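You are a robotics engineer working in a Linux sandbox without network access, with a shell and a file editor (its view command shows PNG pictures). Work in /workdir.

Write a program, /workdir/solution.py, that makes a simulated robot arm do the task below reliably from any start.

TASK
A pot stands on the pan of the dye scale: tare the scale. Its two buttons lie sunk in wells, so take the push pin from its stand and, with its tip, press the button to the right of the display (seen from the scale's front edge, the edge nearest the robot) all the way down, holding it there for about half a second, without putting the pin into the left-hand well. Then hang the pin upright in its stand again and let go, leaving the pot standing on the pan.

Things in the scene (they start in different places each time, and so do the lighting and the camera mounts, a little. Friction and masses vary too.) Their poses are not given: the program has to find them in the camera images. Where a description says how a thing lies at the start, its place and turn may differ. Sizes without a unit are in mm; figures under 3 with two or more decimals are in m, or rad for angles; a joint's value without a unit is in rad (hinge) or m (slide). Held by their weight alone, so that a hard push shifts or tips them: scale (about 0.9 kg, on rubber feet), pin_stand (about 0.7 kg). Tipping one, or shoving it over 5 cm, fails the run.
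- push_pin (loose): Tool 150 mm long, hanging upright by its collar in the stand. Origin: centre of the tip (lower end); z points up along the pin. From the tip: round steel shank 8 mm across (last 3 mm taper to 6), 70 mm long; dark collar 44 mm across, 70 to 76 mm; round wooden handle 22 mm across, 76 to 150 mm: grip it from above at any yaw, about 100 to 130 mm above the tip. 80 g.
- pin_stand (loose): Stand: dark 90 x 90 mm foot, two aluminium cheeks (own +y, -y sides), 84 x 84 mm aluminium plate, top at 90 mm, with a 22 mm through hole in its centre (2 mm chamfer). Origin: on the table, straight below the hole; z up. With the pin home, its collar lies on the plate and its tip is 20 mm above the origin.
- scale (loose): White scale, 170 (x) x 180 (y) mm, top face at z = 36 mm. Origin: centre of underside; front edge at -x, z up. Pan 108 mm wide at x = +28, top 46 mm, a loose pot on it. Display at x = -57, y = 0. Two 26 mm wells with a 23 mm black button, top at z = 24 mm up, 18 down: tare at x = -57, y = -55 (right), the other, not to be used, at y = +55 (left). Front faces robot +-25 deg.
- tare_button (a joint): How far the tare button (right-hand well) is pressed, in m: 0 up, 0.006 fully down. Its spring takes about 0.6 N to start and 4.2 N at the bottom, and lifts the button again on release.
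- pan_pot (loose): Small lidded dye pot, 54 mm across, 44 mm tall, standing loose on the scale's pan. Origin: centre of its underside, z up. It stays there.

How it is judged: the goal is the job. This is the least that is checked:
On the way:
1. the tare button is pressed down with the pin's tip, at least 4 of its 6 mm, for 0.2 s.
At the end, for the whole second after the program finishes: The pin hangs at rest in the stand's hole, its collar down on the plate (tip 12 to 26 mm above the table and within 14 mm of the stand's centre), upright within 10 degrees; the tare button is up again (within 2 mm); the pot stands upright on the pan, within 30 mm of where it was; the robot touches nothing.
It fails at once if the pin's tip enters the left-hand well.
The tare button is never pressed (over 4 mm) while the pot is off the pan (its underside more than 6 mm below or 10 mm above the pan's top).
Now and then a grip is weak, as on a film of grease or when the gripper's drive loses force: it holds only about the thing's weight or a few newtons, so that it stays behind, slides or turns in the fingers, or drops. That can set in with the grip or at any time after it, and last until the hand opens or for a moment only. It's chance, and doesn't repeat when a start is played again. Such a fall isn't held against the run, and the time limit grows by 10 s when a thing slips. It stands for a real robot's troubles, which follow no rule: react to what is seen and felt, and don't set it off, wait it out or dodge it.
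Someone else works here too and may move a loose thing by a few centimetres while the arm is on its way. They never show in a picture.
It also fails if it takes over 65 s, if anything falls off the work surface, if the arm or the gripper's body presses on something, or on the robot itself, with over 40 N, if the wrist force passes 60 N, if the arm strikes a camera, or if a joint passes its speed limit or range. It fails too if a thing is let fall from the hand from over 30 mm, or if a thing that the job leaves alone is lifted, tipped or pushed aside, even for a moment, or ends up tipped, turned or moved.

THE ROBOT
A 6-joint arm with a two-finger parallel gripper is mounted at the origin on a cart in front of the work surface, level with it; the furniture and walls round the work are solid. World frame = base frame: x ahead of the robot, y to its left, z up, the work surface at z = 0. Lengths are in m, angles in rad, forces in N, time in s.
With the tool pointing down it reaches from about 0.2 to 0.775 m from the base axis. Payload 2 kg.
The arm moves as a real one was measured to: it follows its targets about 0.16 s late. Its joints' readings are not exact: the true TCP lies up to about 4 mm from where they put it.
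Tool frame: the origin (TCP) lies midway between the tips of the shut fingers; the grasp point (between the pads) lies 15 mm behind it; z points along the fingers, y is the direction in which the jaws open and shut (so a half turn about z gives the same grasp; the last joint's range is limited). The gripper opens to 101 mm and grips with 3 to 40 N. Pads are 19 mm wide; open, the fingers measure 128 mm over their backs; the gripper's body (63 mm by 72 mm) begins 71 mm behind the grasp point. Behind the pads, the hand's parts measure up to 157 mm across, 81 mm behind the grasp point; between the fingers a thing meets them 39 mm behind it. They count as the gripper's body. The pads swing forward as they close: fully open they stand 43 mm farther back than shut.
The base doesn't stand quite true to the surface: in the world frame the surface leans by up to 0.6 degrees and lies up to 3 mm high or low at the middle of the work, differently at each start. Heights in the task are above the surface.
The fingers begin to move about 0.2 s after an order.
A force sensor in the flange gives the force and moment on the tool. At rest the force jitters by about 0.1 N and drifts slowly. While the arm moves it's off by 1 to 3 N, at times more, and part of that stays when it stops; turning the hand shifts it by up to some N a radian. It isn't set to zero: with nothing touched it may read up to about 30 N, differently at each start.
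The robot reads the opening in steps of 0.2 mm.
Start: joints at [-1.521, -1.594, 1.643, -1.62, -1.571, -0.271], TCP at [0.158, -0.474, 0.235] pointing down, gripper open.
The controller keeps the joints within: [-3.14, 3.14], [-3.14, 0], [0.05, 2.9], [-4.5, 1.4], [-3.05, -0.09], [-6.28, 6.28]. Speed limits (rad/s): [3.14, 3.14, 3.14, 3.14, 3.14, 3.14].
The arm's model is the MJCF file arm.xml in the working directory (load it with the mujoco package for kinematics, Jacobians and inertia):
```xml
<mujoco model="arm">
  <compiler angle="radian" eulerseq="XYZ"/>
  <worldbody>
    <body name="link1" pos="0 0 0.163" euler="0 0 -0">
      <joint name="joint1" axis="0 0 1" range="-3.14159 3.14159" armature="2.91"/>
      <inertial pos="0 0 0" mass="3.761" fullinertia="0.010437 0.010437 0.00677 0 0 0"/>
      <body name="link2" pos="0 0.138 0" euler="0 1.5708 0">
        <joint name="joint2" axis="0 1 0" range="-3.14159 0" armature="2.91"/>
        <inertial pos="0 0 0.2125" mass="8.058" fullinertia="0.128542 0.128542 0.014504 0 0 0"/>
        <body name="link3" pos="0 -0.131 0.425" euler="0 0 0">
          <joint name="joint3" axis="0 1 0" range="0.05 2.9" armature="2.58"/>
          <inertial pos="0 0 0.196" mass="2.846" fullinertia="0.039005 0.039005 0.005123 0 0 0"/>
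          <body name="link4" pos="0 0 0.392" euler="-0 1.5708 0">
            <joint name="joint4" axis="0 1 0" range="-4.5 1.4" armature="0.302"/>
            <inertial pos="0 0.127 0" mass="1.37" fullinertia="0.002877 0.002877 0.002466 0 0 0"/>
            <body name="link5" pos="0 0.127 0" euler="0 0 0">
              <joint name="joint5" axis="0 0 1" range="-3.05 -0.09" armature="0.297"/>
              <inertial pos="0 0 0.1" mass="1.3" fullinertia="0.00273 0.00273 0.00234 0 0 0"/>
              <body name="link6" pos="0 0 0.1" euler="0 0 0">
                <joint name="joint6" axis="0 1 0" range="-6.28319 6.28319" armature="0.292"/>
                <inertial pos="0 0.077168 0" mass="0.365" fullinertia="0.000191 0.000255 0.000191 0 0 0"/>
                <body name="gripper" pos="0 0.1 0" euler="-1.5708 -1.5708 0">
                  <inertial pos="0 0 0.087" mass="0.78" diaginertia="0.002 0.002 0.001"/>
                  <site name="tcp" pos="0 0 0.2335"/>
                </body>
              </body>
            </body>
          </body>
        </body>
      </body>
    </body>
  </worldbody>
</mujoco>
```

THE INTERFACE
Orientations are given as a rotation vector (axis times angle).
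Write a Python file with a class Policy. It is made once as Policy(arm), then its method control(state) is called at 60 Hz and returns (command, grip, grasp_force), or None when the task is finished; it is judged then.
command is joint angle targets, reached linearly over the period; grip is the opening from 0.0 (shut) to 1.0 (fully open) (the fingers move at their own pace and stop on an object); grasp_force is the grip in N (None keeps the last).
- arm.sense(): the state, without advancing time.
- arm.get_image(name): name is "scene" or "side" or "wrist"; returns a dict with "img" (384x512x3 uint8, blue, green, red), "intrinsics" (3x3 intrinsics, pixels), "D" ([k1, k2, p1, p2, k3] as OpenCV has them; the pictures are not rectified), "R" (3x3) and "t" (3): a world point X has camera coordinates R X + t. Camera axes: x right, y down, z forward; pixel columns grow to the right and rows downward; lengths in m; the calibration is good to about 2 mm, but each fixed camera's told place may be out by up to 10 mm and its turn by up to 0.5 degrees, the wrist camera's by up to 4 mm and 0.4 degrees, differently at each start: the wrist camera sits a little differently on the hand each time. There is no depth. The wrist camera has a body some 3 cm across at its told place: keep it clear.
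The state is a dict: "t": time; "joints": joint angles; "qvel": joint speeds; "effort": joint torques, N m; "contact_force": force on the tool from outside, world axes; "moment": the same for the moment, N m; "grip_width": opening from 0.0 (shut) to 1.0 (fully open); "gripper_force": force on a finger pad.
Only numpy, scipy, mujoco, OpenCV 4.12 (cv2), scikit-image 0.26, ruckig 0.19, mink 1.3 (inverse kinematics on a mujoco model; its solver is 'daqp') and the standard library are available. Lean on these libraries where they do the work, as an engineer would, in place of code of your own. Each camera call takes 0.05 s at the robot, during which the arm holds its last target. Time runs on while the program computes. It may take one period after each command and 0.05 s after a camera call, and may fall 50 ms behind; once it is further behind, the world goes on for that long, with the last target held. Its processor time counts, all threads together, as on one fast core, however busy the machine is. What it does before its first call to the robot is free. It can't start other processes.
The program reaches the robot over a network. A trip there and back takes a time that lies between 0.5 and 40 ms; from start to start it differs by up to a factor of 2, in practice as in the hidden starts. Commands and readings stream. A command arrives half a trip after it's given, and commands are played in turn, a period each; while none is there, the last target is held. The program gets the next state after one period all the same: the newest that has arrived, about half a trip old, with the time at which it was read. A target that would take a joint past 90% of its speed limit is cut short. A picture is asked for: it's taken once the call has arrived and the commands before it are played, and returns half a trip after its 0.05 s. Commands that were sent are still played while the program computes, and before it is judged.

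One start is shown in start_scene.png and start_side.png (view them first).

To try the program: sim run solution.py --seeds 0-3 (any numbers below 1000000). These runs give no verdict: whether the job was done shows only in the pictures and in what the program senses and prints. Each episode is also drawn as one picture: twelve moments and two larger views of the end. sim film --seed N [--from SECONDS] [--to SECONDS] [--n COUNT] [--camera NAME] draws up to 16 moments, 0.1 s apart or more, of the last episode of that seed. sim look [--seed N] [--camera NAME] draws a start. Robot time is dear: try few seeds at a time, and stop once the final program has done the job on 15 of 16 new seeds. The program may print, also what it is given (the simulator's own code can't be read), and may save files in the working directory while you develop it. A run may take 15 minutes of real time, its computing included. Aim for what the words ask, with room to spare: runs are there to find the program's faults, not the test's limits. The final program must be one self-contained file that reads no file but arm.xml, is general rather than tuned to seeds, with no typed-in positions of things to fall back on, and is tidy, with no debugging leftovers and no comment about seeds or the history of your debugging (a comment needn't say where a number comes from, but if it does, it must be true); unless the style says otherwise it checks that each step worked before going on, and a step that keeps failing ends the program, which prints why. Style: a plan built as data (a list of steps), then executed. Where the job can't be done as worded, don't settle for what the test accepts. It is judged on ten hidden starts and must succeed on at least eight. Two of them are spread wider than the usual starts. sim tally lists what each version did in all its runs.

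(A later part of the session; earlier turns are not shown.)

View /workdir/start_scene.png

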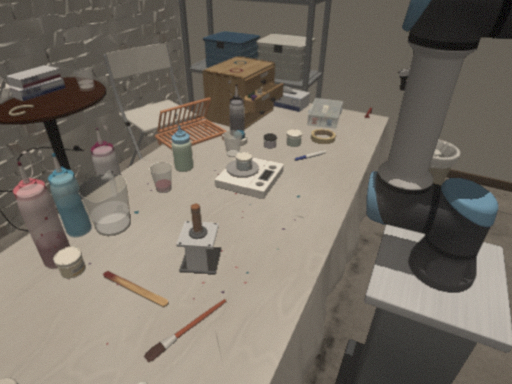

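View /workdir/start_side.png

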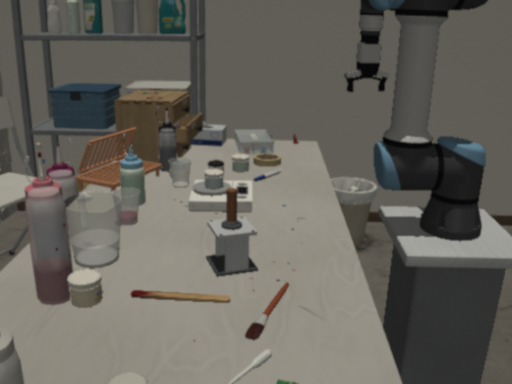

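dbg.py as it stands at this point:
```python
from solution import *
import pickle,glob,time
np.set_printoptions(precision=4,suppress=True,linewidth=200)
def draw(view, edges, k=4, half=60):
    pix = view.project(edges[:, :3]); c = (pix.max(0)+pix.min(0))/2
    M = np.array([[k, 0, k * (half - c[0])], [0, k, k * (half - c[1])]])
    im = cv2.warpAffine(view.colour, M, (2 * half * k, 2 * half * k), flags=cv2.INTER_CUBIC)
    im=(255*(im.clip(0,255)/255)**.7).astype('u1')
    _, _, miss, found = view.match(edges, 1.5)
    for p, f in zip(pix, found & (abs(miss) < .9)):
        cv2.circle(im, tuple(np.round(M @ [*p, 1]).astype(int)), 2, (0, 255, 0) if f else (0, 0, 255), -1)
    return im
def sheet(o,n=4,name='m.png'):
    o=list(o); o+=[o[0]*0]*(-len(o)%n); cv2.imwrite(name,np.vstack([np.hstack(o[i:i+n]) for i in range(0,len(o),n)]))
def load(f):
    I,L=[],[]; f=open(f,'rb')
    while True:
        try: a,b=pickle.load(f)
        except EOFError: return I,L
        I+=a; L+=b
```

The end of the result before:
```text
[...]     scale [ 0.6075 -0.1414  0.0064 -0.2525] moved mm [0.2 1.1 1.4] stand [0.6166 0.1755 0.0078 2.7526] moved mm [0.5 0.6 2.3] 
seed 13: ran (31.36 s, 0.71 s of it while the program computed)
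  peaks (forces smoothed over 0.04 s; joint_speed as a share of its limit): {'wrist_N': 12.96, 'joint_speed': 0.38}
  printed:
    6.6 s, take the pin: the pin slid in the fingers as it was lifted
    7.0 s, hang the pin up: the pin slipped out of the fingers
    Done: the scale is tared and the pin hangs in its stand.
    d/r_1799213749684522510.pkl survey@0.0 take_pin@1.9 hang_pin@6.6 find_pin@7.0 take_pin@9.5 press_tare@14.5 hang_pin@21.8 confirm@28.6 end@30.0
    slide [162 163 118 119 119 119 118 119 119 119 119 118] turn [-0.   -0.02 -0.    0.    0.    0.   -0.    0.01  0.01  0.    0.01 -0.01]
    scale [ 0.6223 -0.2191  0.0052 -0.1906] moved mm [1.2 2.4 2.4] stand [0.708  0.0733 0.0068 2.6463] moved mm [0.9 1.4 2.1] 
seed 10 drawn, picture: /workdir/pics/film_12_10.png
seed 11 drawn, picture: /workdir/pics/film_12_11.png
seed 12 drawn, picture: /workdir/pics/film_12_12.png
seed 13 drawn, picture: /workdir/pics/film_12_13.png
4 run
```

```bash
cd /workdir; cat > v.py <<'E'
from dbg import *
import sys
I,L=load(glob.glob(f'd/r_*{sys.argv[1]}.pkl')[0])
o=[]
a,b=int(sys.argv[2]),int(sys.argv[3])
for i,im in list(enumerate(I))[a:b]:
    print(i,round(im['time'],1),im['who'],im['tcp'][0],im['hold'],im['stand'],im['fallen'])
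    x=(255*(im['img']/255)**.75).astype('u1').copy(); v=View(im)
    if im['hold'] is not None:
        e,s=held_outline(im['hold'],v,*im['tcp'])
        for p in v.project(e[s,:3])[::2]: cv2.circle(x,tuple(p.round().astype(int)),0,(0,255,0),-1)
    cv2.putText(x,f"{i} {im['time']:.1f} {im['who']}",(5,20),0,.6,(0,0,255),2); o.append(x)
sheet(o)
E
python v.py 478641 0 16
```

View /workdir/m.png

```text
0 1.9 survey [ 0.58   -0.0005  0.3799] None None None
1 3.7 see_hanging_pin [ 0.5254 -0.1334  0.2104] None [ 0.5253 -0.1336  0.      2.7731] None
2 4.9 see_hanging_pin [ 0.5246 -0.1313  0.1218] None [ 0.5255 -0.1316  0.0016  2.7766] None
3 6.8 take_pin [ 0.5246 -0.1313  0.1664] [-0.0012  0.0021  0.1186  0.0051] [ 0.5255 -0.1305  0.0018  2.7699] None
4 7.7 take_pin [ 0.5247 -0.1313  0.2299] [-0.0017  0.002   0.1193  0.0093] [ 0.5255 -0.1305  0.0018  2.7699] None
5 9.0 line_up [0.4304 0.0641 0.2259] [-0.002   0.0021  0.1197  0.0112] [ 0.5255 -0.1305  0.0018  2.7699] None
6 10.3 line_up [0.4611 0.0658 0.153 ] [-0.0021  0.0021  0.1199  0.0141] [ 0.5255 -0.1305  0.0018  2.7699] None
7 14.4 press_tare [0.4614 0.0664 0.1099] [-0.0013  0.0019  0.1106 -0.0093] [ 0.5255 -0.1305  0.0018  2.7699] None
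8 15.5 hang_pin [0.4607 0.0664 0.2156] [-0.0019  0.002   0.1116  0.0089] [ 0.5255 -0.1305  0.0018  2.7699] None
9 16.7 line_up [ 0.5021 -0.1279  0.2232] [-0.0021  0.0021  0.1118  0.0107] [ 0.5255 -0.1305  0.0018  2.7699] None
10 17.6 line_up [ 0.5271 -0.1294  0.2021] [-0.0017  0.0019  0.1114  0.008 ] [ 0.5253 -0.1315 -0.0009  2.7682] None
11 18.4 line_up [ 0.4977 -0.1294  0.2315] [-0.002   0.0021  0.112   0.0079] [ 0.5253 -0.1315 -0.0009  2.7682] None
12 19.3 line_up [ 0.5269 -0.1297  0.1999] [-0.0018  0.002   0.1115  0.0083] [ 0.5251 -0.1318 -0.0034  2.7728] None
13 20.2 line_up [ 0.4974 -0.1297  0.2292] [-0.0021  0.0021  0.1119  0.01  ] [ 0.5251 -0.1318 -0.0034  2.7728] None
14 21.1 line_up [ 0.5269 -0.1297  0.199 ] [-0.0018  0.002   0.1114  0.0082] [ 0.5251 -0.1318 -0.0042  2.773 ] None
15 21.9 hang_pin [ 0.4975 -0.1297  0.2283] [-0.0019  0.002   0.1116  0.0081] [ 0.5251 -0.1318 -0.0042  2.773 ] None
```

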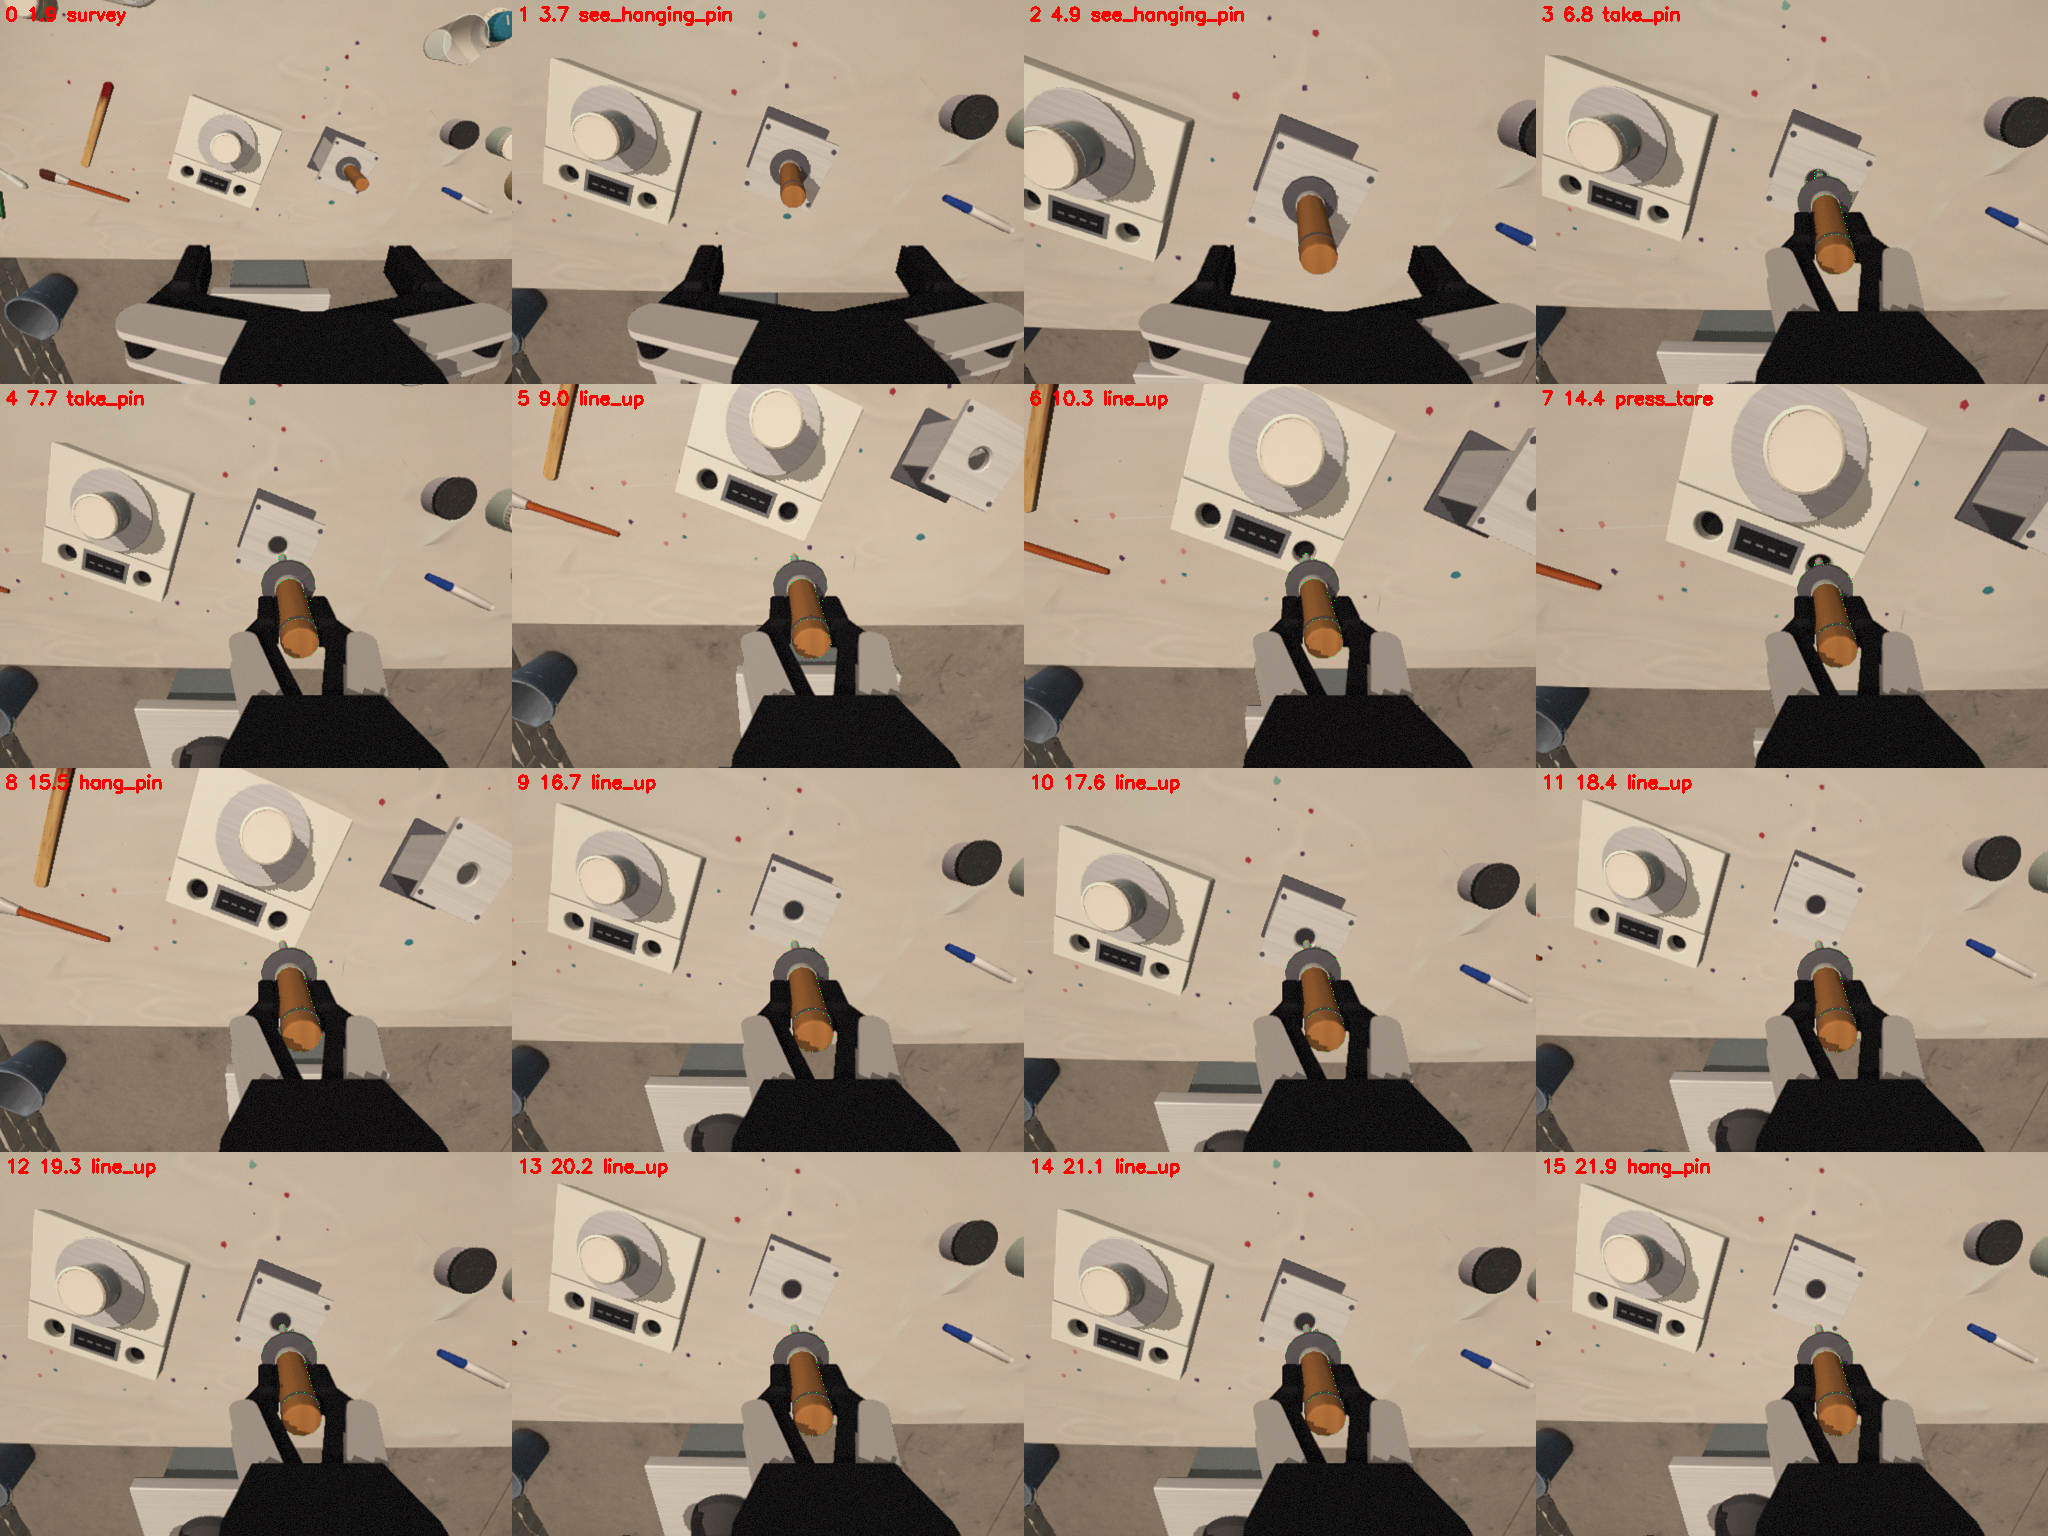

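```bash
cd /workdir; cat > t5.py <<'E'
from dbg import *
G=[]
for f in sorted(glob.glob('d/p2_*')):
    G.append([i for i in pickle.load(open(f,'rb'))[0] if i['tag'] in('survey','over','around')])
for f in sorted(glob.glob('d/r_*')): G.append(load(f)[0][:3])
o=[]
for g in G:
  st=find_standing(View(g[0]),FULL_STAND,WORK_CENTRE,WORK_HALF,np.radians(np.arange(0,180,6)))
  for im in g[-2:]:
    v=View(im); st=find_standing(v,FULL_STAND,st[:3],(.08,.08),np.radians(np.arange(0,180,6)))
    def ol(x,v):
        S=np.vstack([rectangle((0,0,.09),.042,.042,.004,ANY)]+[circle((a*x[4],b*x[5],.0905),x[6],12,DARK) for a in(-1,1) for b in (-1,1)])
        return placed(S,rot_z(x[3]),x[:3]),np.ones(len(S),bool)
    x,s=fit([v],ol,np.r_[st,.034,.038,.0033],(.01,.01,.01,.1,.003,.003,.002),(3,3,2,2,1.5,1.5)); print(st,x,round(s,2))
    e=np.vstack([ol(x,v)[0],placed(rectangle((0,0,.008),.045,.045,.004,DARK),rot_z(x[3]),x[:3])])
  o.append(draw(v,e,3,80))
sheet(o)
E
python t5.py
cat > f.py <<'E'
from dbg import *
import sys
I,L=load(glob.glob(f'd/r_*{sys.argv[1]}.pkl')[0]); K=Kinematics()
a,b,n=float(sys.argv[2]),float(sys.argv[3]),int(sys.argv[4])
for st,r,k in [l for l in L if a<l[0]['t']<b][::n]: print('%.2f'%st['t'],K.forward(st['joints'])[0],st['contact_force'].round(1),round(st['grip_width'],3),round(st['gripper_force'],1),k[:3])
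E
python f.py 478641 10.3 14.6 8;  python f.py 684522510 5.2 7.2 6; python f.py 995821 5.2 7.2 6;python f.py 995821 10 20 10
```

View /workdir/m.png

```text
[0.5294 0.2744 0.0036 2.6832] [0.5295 0.2743 0.0038 2.6871 0.034  0.038  0.0029] 0.96
[0.529  0.2745 0.0035 2.6884] [0.5291 0.2746 0.0038 2.6876 0.034  0.0379 0.0029] 0.78
[0.5898 0.0829 0.0075 0.3294] [0.5897 0.0829 0.0071 0.3289 0.0339 0.0381 0.003 ] 0.86
[0.5897 0.0831 0.0072 0.3314] [0.5897 0.0831 0.0074 0.3299 0.0339 0.038  0.0031] 0.83
[ 0.5252 -0.1514  0.0078  2.9745] [ 0.5252 -0.1514  0.008   2.9749  0.034   0.038   0.0029] 0.9
[ 0.5254 -0.1512  0.0086  2.9752] [ 0.5255 -0.1511  0.0087  2.9759  0.034   0.038   0.003 ] 0.89
[ 0.5255 -0.1316  0.0016  2.7766] [ 0.5257 -0.1316  0.0024  2.7733  0.0337  0.0379  0.0028] 0.71
[ 0.5255 -0.1305  0.0018  2.7699] [ 0.5253 -0.1308  0.0012  2.7732  0.0337  0.0381  0.0029] 0.65
[0.6164 0.1756 0.0075 2.7524] [0.6165 0.1755 0.0079 2.7541 0.0339 0.0379 0.0029] 0.96
[0.6162 0.1754 0.0076 2.7528] [0.6163 0.1753 0.0076 2.7551 0.0338 0.0379 0.003 ] 0.83
[ 0.5044 -0.0737  0.0036  0.3496] [ 0.5042 -0.0738  0.0031  0.3473  0.034   0.0381  0.0029] 0.85
[ 0.5039 -0.0738  0.003   0.3503] [ 0.5039 -0.0738  0.003   0.3481  0.034   0.0381  0.0031] 0.89
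[0.7079 0.0733 0.007  2.6486] [0.7081 0.0733 0.0071 2.6492 0.0339 0.0381 0.003 ] 0.98
[0.7072 0.0738 0.0063 2.6451] [0.7074 0.0738 0.0066 2.6484 0.0337 0.0378 0.003 ] 0.75
10.35 [0.4611 0.0658 0.1528] [-0.9  3.9 -3.1] 0.21 16.7 ['press_tare', 'shift', 'move']
10.48 [0.4611 0.0658 0.1526] [-0.9  3.5 -3. ] 0.21 16.7 ['press_tare', 'shift', 'move']
10.62 [0.4611 0.0659 0.1508] [-1.4  3.2 -3.3] 0.21 16.7 ['press_tare', 'shift', 'move']
10.75 [0.461  0.0659 0.1477] [-1.2  3.7 -3.5] 0.21 16.7 ['press_tare', 'shift', 'move']
10.88 [0.4609 0.066  0.1445] [-1.6  3.6 -3.4] 0.21 16.7 ['press_tare', 'shift', 'move']
11.02 [0.4609 0.0661 0.1411] [-1.5  3.2 -3.8] 0.21 16.7 ['press_tare', 'shift', 'move']
11.15 [0.4608 0.0662 0.1378] [-1.6  3.9 -3.7] 0.21 16.7 ['press_tare', 'shift', 'move']
11.28 [0.4607 0.0663 0.1345] [-0.9  3.2 -3.6] 0.21 16.7 ['press_tare', 'shift', 'move']
11.42 [0.4606 0.0664 0.1323] [-1.2  3.7 -4. ] 0.21 16.7 ['press_tare', 'shift', 'move']
11.55 [0.4606 0.0664 0.1317] [-1.4  3.5 -3.4] 0.21 16.7 ['press_tare', 'lean', 'tick']
11.68 [0.4607 0.0664 0.1308] [-1.1  3.8 -3.5] 0.21 16.7 ['press_tare', 'lean', 'tick']
11.82 [0.4607 0.0664 0.1295] [-1.   3.6 -3.7] 0.21 16.7 ['press_tare', 'lean', 'tick']
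11.95 [0.4607 0.0664 0.128 ] [-1.1  3.9 -3.1] 0.21 16.7 ['press_tare', 'lean', 'tick']
12.08 [0.4606 0.0664 0.1265] [-1.3  3.6 -3.1] 0.21 16.7 ['press_tare', 'lean', 'tick']
12.22 [0.4606 0.0664 0.1251] [-1.4  3.6 -3.1] 0.21 16.7 ['press_tare', 'lean', 'tick']
12.35 [0.4607 0.0664 0.1237] [-1.1  3.5 -2. ] 0.21 16.7 ['press_tare', 'lean', 'tick']
12.48 [0.4607 0.0664 0.1223] [-1.4  4.  -1.5] 0.21 16.7 ['press_tare', 'lean', 'tick']
12.62 [0.4608 0.0664 0.1211] [-1.7  3.3 -1. ] 0.21 16.7 ['press_tare', 'lean', 'tick']
12.75 [0.4608 0.0664 0.12  ] [-1.4  3.6 -1.3] 0.21 16.7 ['press_tare', 'lean', 'tick']
12.88 [0.4608 0.0664 0.1189] [-1.   3.8 -1. ] 0.21 16.7 ['press_tare', 'lean', 'tick']
13.02 [0.4608 0.0664 0.1178] [-1.3  4.2 -0.9] 0.21 16.7 ['press_tare', 'lean', 'tick']
13.15 [0.4608 0.0664 0.1168] [-1.3  3.9 -0.7] 0.21 16.7 ['press_tare', 'lean', 'tick']
13.28 [0.4608 0.0664 0.1157] [-1.5  4.  -1. ] 0.21 16.7 ['press_tare', 'lean', 'tick']
13.42 [0.4608 0.0664 0.1146] [-1.3  4.  -1.3] 0.21 16.7 ['press_tare', 'lean', 'tick']
13.55 [0.4608 0.0664 0.1135] [-1.5  3.8 -0.8] 0.21 16.7 ['press_tare', 'lean', 'tick']
13.68 [0.4608 0.0664 0.1125] [-1.8  3.9 -0.9] 0.208 23.8 ['press_tare', 'lean', 'tick']
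13.82 [0.4609 0.0664 0.1115] [-2.1  3.6 -0.2] 0.208 23.9 ['press_tare', 'lean', 'tick']
13.95 [0.4609 0.0664 0.1105] [-1.6  4.1  0.5] 0.208 24.0 ['press_tare', 'lean', 'tick']
14.08 [0.4612 0.0664 0.1101] [-2.2  4.   7.6] 0.208 24.7 ['press_tare', 'lean', 'tick']
14.22 [0.4614 0.0663 0.1099] [-2.5  4.1 10. ] 0.208 25.0 ['press_tare', 'lean', 'tick']
14.35 [0.4614 0.0663 0.1099] [-2.4  4.5 10.4] 0.208 25.0 ['press_tare', 'lean', 'tick']
14.55 [0.4614 0.0663 0.1099] [-2.4  4.1 10.5] 0.208 25.0 ['press_tare', 'shift', 'move']
5.22 [0.7072 0.0735 0.1268] [0.4 7.8 3.5] 0.886 0.0 ['take_pin', 'close', 'tick']
5.32 [0.7072 0.0735 0.1268] [0.5 8.  3.3] 0.769 0.0 ['take_pin', 'close', 'tick']
5.42 [0.7072 0.0735 0.1268] [0.6 8.1 3.3] 0.623 0.0 ['take_pin', 'close', 'tick']
5.52 [0.7072 0.0735 0.1268] [0.3 8.2 3.4] 0.453 0.0 ['take_pin', 'close', 'tick']
5.62 [0.7072 0.0735 0.1268] [0.4 8.2 3.3] 0.31 0.0 ['take_pin', 'close', 'tick']
5.72 [0.7073 0.0734 0.127 ] [0.2 8.  3.7] 0.208 22.5 ['take_pin', 'close', 'tick']
5.82 [0.7073 0.0735 0.127 ] [0.3 8.4 3.5] 0.208 22.7 ['take_pin', 'shift', 'move']
5.92 [0.7072 0.0735 0.1271] [0.7 8.3 2.5] 0.213 11.2 ['take_pin', 'shift', 'move']
6.02 [0.707  0.0735 0.1284] [0.5 8.4 2.2] 0.217 3.8 ['take_pin', 'shift', 'move']
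6.12 [0.707  0.0735 0.135 ] [1.  8.3 1.7] 0.217 3.6 ['take_pin', 'shift', 'move']
6.22 [0.7072 0.0735 0.1473] [0.9 7.6 4. ] 0.217 3.0 ['take_pin', 'shift', 'move']
6.32 [0.7074 0.0734 0.1601] [0.5 8.1 3.3] 0.215 3.3 ['take_pin', 'shift', 'move']
6.42 [0.7074 0.0734 0.1677] [0.7 8.1 4. ] 0.213 3.3 ['take_pin', 'shift', 'move']
6.52 [0.7073 0.0734 0.1703] [0.7 8.1 2.6] 0.208 3.3 ['take_pin', 'shift', 'move']
6.98 [0.7079 0.0734 0.1728] [ 1.3  8.  14.2] 0.02 5.7 ['find_pin', 'open', 'tick']
7.08 [0.7079 0.0734 0.1728] [ 0.7  8.1 15.1] 0.02 6.3 ['find_pin', 'open', 'tick']
7.18 [0.7079 0.0734 0.1728] [ 0.3  7.8 15.5] 0.02 6.5 ['find_pin', 'open', 'tick']
5.21 [ 0.5038 -0.0739  0.1235] [2.4 6.3 4.7] 0.957 0.0 ['take_pin', 'close', 'tick']
5.31 [ 0.5038 -0.0739  0.1235] [2.2 6.2 5.1] 0.868 0.0 ['take_pin', 'close', 'tick']
5.41 [ 0.5039 -0.0739  0.1235] [2.3 6.4 5.1] 0.747 0.0 ['take_pin', 'close', 'tick']
5.51 [ 0.5039 -0.0739  0.1235] [2.7 6.  5.1] 0.597 0.0 ['take_pin', 'close', 'tick']
5.61 [ 0.5039 -0.0739  0.1235] [2.6 5.8 4.9] 0.423 0.0 ['take_pin', 'close', 'tick']
5.71 [ 0.5039 -0.0739  0.1235] [2.9 5.9 5.1] 0.289 0.0 ['take_pin', 'close', 'tick']
5.81 [ 0.504  -0.074   0.1237] [2.4 6.2 7.4] 0.208 22.3 ['take_pin', 'close', 'tick']
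5.91 [ 0.5039 -0.0739  0.1237] [2.5 6.3 5.2] 0.208 22.2 ['take_pin', 'shift', 'move']
6.01 [ 0.5038 -0.0739  0.1238] [2.5 6.3 3.4] 0.208 22.1 ['take_pin', 'shift', 'move']
6.11 [ 0.5037 -0.0738  0.1258] [2.4 5.8 2.9] 0.208 22.1 ['take_pin', 'shift', 'move']
6.21 [ 0.5036 -0.0738  0.1335] [2.4 6.1 2.7] 0.208 22.1 ['take_pin', 'shift', 'move']
6.31 [ 0.5038 -0.0739  0.1462] [2.9 5.4 3. ] 0.208 22.0 ['take_pin', 'shift', 'move']
6.41 [ 0.5041 -0.074   0.1584] [2.8 6.1 4.7] 0.208 22.0 ['take_pin', 'shift', 'move']
6.51 [ 0.504  -0.074   0.1649] [2.9 5.8 4.4] 0.208 22.0 ['take_pin', 'shift', 'move']
6.61 [ 0.5039 -0.0739  0.1671] [2.7 5.9 4.4] 0.208 22.0 ['take_pin', 'shift', 'move']
6.78 [ 0.5038 -0.0739  0.1678] [2.7 5.9 3.9] 0.215 8.8 ['take_pin', 'shift', 'move']
6.88 [ 0.5038 -0.0739  0.1679] [3.  5.8 3.8] 0.206 29.9 ['take_pin', 'shift', 'move']
6.97 [ 0.5037 -0.0738  0.1699] [2.5 5.7 3.1] 0.206 29.9 ['take_pin', 'shift', 'move']
7.08 [ 0.5036 -0.0738  0.178 ] [3.3 6.2 2.5] 0.206 29.9 ['take_pin', 'shift', 'move']
7.17 [ 0.5038 -0.0739  0.1928] [2.7 6.  2.9] 0.206 29.9 ['take_pin', 'shift', 'move']
10.01 [0.4848 0.1432 0.1605] [2.5 6.1 3.9] 0.206 30.0 ['press_tare', 'line_up', 'move']
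10.18 [0.485  0.1432 0.1584] [2.8 6.1 4.1] 0.206 30.0 ['press_tare', 'shift', 'move']
10.40 [0.485  0.1432 0.1578] [2.7 6.4 4.6] 0.206 30.0 ['press_tare', 'shift', 'move']
10.57 [0.485  0.1432 0.1549] [2.8 6.  3.6] 0.206 30.0 ['press_tare', 'shift', 'move']
10.73 [0.485  0.1431 0.1509] [2.8 5.9 4.4] 0.206 30.0 ['press_tare', 'shift', 'move']
10.90 [0.4849 0.1431 0.1467] [2.5 6.1 4.4] 0.206 30.0 ['press_tare', 'shift', 'move']
11.07 [0.4849 0.1431 0.1426] [2.4 6.  4. ] 0.206 30.0 ['press_tare', 'shift', 'move']
11.23 [0.4848 0.1431 0.1385] [3.2 5.6 4.1] 0.206 30.0 ['press_tare', 'shift', 'move']
11.40 [0.4848 0.1431 0.1364] [2.7 6.  4.1] 0.206 30.0 ['press_tare', 'lean', 'tick']
11.57 [0.4848 0.1431 0.1356] [3.5 5.8 4.3] 0.206 30.0 ['press_tare', 'lean', 'tick']
11.73 [0.4848 0.1431 0.1338] [2.9 5.7 4.4] 0.206 30.0 ['press_tare', 'lean', 'tick']
11.90 [0.4848 0.1431 0.1319] [2.6 6.  4.7] 0.206 30.0 ['press_tare', 'lean', 'tick']
12.07 [0.4849 0.1431 0.1301] [2.9 6.5 5.8] 0.206 30.1 ['press_tare', 'lean', 'tick']
12.23 [0.4849 0.1431 0.1285] [2.7 5.5 6.9] 0.206 30.2 ['press_tare', 'lean', 'tick']
12.40 [0.485  0.1431 0.1271] [2.7 5.7 8. ] 0.206 30.3 ['press_tare', 'lean', 'tick']
12.57 [0.485  0.1431 0.1259] [2.2 6.  9.5] 0.206 30.5 ['press_tare', 'lean', 'tick']
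12.73 [0.4854 0.1431 0.1254] [ 2.1  5.8 16.4] 0.206 31.2 ['press_tare', 'lean', 'tick']
12.90 [0.4855 0.1431 0.1253] [ 1.5  5.9 17.5] 0.206 31.3 ['press_tare', 'lean', 'tick']
13.12 [0.4855 0.1431 0.1253] [ 1.8  5.8 17.9] 0.206 31.3 ['press_tare', 'shift', 'move']
13.29 [0.4849 0.1431 0.1276] [2.5 6.2 6.1] 0.206 30.5 ['press_tare', 'shift', 'move']
13.46 [0.4847 0.1431 0.1477] [3.3 5.6 3.3] 0.206 30.2 ['press_tare', 'shift', 'move']
13.62 [0.4853 0.1431 0.1848] [2.5 6.2 4.3] 0.206 30.2 ['press_tare', 'shift', 'move']
13.79 [0.4854 0.1431 0.2173] [2.7 5.8 4.6] 0.206 30.2 ['press_tare', 'shift', 'move']
13.96 [0.4851 0.1431 0.2293] [2.7 6.1 4.1] 0.206 30.2 ['press_tare', 'shift', 'move']
14.19 [0.4848 0.1431 0.2312] [2.7 5.9 4. ] 0.206 30.2 ['hang_pin', 'carry', 'move']
14.36 [0.4848 0.1416 0.2313] [2.7 7.1 4.1] 0.206 30.2 ['hang_pin', 'carry', 'move']
14.53 [0.4844 0.1205 0.2313] [2.4 7.8 4.2] 0.206 30.2 ['hang_pin', 'carry', 'move']
14.69 [0.4837 0.0649 0.2316] [2.8 7.7 3.6] 0.206 30.2 ['hang_pin', 'carry', 'move']
14.86 [ 0.4823 -0.005   0.2318] [3.6 5.6 3.5] 0.206 30.2 ['hang_pin', 'carry', 'move']
15.03 [ 0.4802 -0.056   0.2318] [3.3 4.9 3.5] 0.206 30.2 ['hang_pin', 'carry', 'move']
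15.19 [ 0.4792 -0.0734  0.2319] [2.7 5.9 3.8] 0.206 30.2 ['hang_pin', 'carry', 'move']
15.43 [ 0.479  -0.0761  0.2319] [2.8 6.3 3.8] 0.206 30.2 ['hang_pin', 'line_up', 'move']
15.59 [ 0.4796 -0.0762  0.2316] [2.2 6.1 4.2] 0.206 30.2 ['hang_pin', 'line_up', 'move']
15.76 [ 0.4878 -0.0763  0.2255] [2.6 5.9 4.9] 0.206 30.2 ['hang_pin', 'line_up', 'move']
15.93 [ 0.4999 -0.0762  0.2159] [3.5 5.6 3.8] 0.206 30.2 ['hang_pin', 'line_up', 'move']
16.09 [ 0.5037 -0.0762  0.213 ] [2.8 6.2 4. ] 0.206 30.2 ['hang_pin', 'line_up', 'move']
16.32 [ 0.5043 -0.0762  0.2125] [2.7 5.7 4.2] 0.206 30.2 ['hang_pin', 'shift', 'move']
16.49 [ 0.5043 -0.0762  0.2098] [3.2 6.4 4.4] 0.206 30.2 ['hang_pin', 'shift', 'move']
16.66 [ 0.5042 -0.0762  0.2059] [2.9 5.7 4.4] 0.206 30.2 ['hang_pin', 'shift', 'move']
16.82 [ 0.5041 -0.0762  0.2017] [2.8 5.7 4.7] 0.206 30.2 ['hang_pin', 'shift', 'move']
16.99 [ 0.5041 -0.0762  0.1976] [3.2 5.2 4.3] 0.206 30.2 ['hang_pin', 'shift', 'move']
17.16 [ 0.504  -0.0762  0.1934] [2.5 6.1 4.6] 0.206 30.2 ['hang_pin', 'shift', 'move']
17.32 [ 0.5039 -0.0762  0.1899] [2.8 5.5 3.7] 0.206 30.2 ['hang_pin', 'shift', 'move']
17.56 [ 0.5039 -0.0762  0.1891] [2.9 6.1 3.9] 0.206 30.2 ['hang_pin', 'shift', 'move']
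17.73 [ 0.504  -0.0762  0.1867] [2.4 5.9 4.6] 0.206 30.2 ['hang_pin', 'shift', 'move']
17.89 [ 0.504  -0.0762  0.1784] [3.1 5.4 3.9] 0.206 30.2 ['hang_pin', 'shift', 'move']
18.06 [ 0.5039 -0.0762  0.1686] [3.2 6.1 4.1] 0.206 30.2 ['hang_pin', 'shift', 'move']
18.23 [ 0.5039 -0.0762  0.1586] [3.  5.4 4. ] 0.206 30.2 ['hang_pin', 'shift', 'move']
18.39 [ 0.5039 -0.0762  0.1486] [3.1 6.3 4.4] 0.206 30.2 ['hang_pin', 'shift', 'move']
18.56 [ 0.5039 -0.0762  0.1388] [2.4 5.4 3.7] 0.206 30.2 ['hang_pin', 'shift', 'move']
18.73 [ 0.5038 -0.0762  0.134 ] [2.8 6.  3.9] 0.206 30.2 ['hang_pin', 'shift', 'move']
18.89 [ 0.5039 -0.0762  0.1332] [2.6 5.5 4.5] 0.206 30.2 ['hang_pin', 'lean', 'tick']
19.06 [ 0.5039 -0.0762  0.1315] [2.6 6.3 4.3] 0.206 30.2 ['hang_pin', 'lean', 'tick']
19.23 [ 0.5039 -0.0762  0.1291] [2.9 5.6 4.5] 0.206 30.2 ['hang_pin', 'lean', 'tick']
19.45 [ 0.5045 -0.0763  0.1266] [ 2.3  7.4 20. ] 0.206 31.6 ['hang_pin', 'open', 'tick']
19.62 [ 0.5049 -0.0765  0.1265] [ 1.   7.5 26.1] 0.206 32.2 ['hang_pin', 'open', 'tick']
19.78 [ 0.504  -0.0762  0.1249] [2.7 5.7 5.3] 0.37 0.0 ['hang_pin', 'open', 'tick']
19.95 [ 0.504  -0.0762  0.1248] [2.9 5.8 5.5] 0.581 0.0 ['hang_pin', 'open', 'tick']
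```

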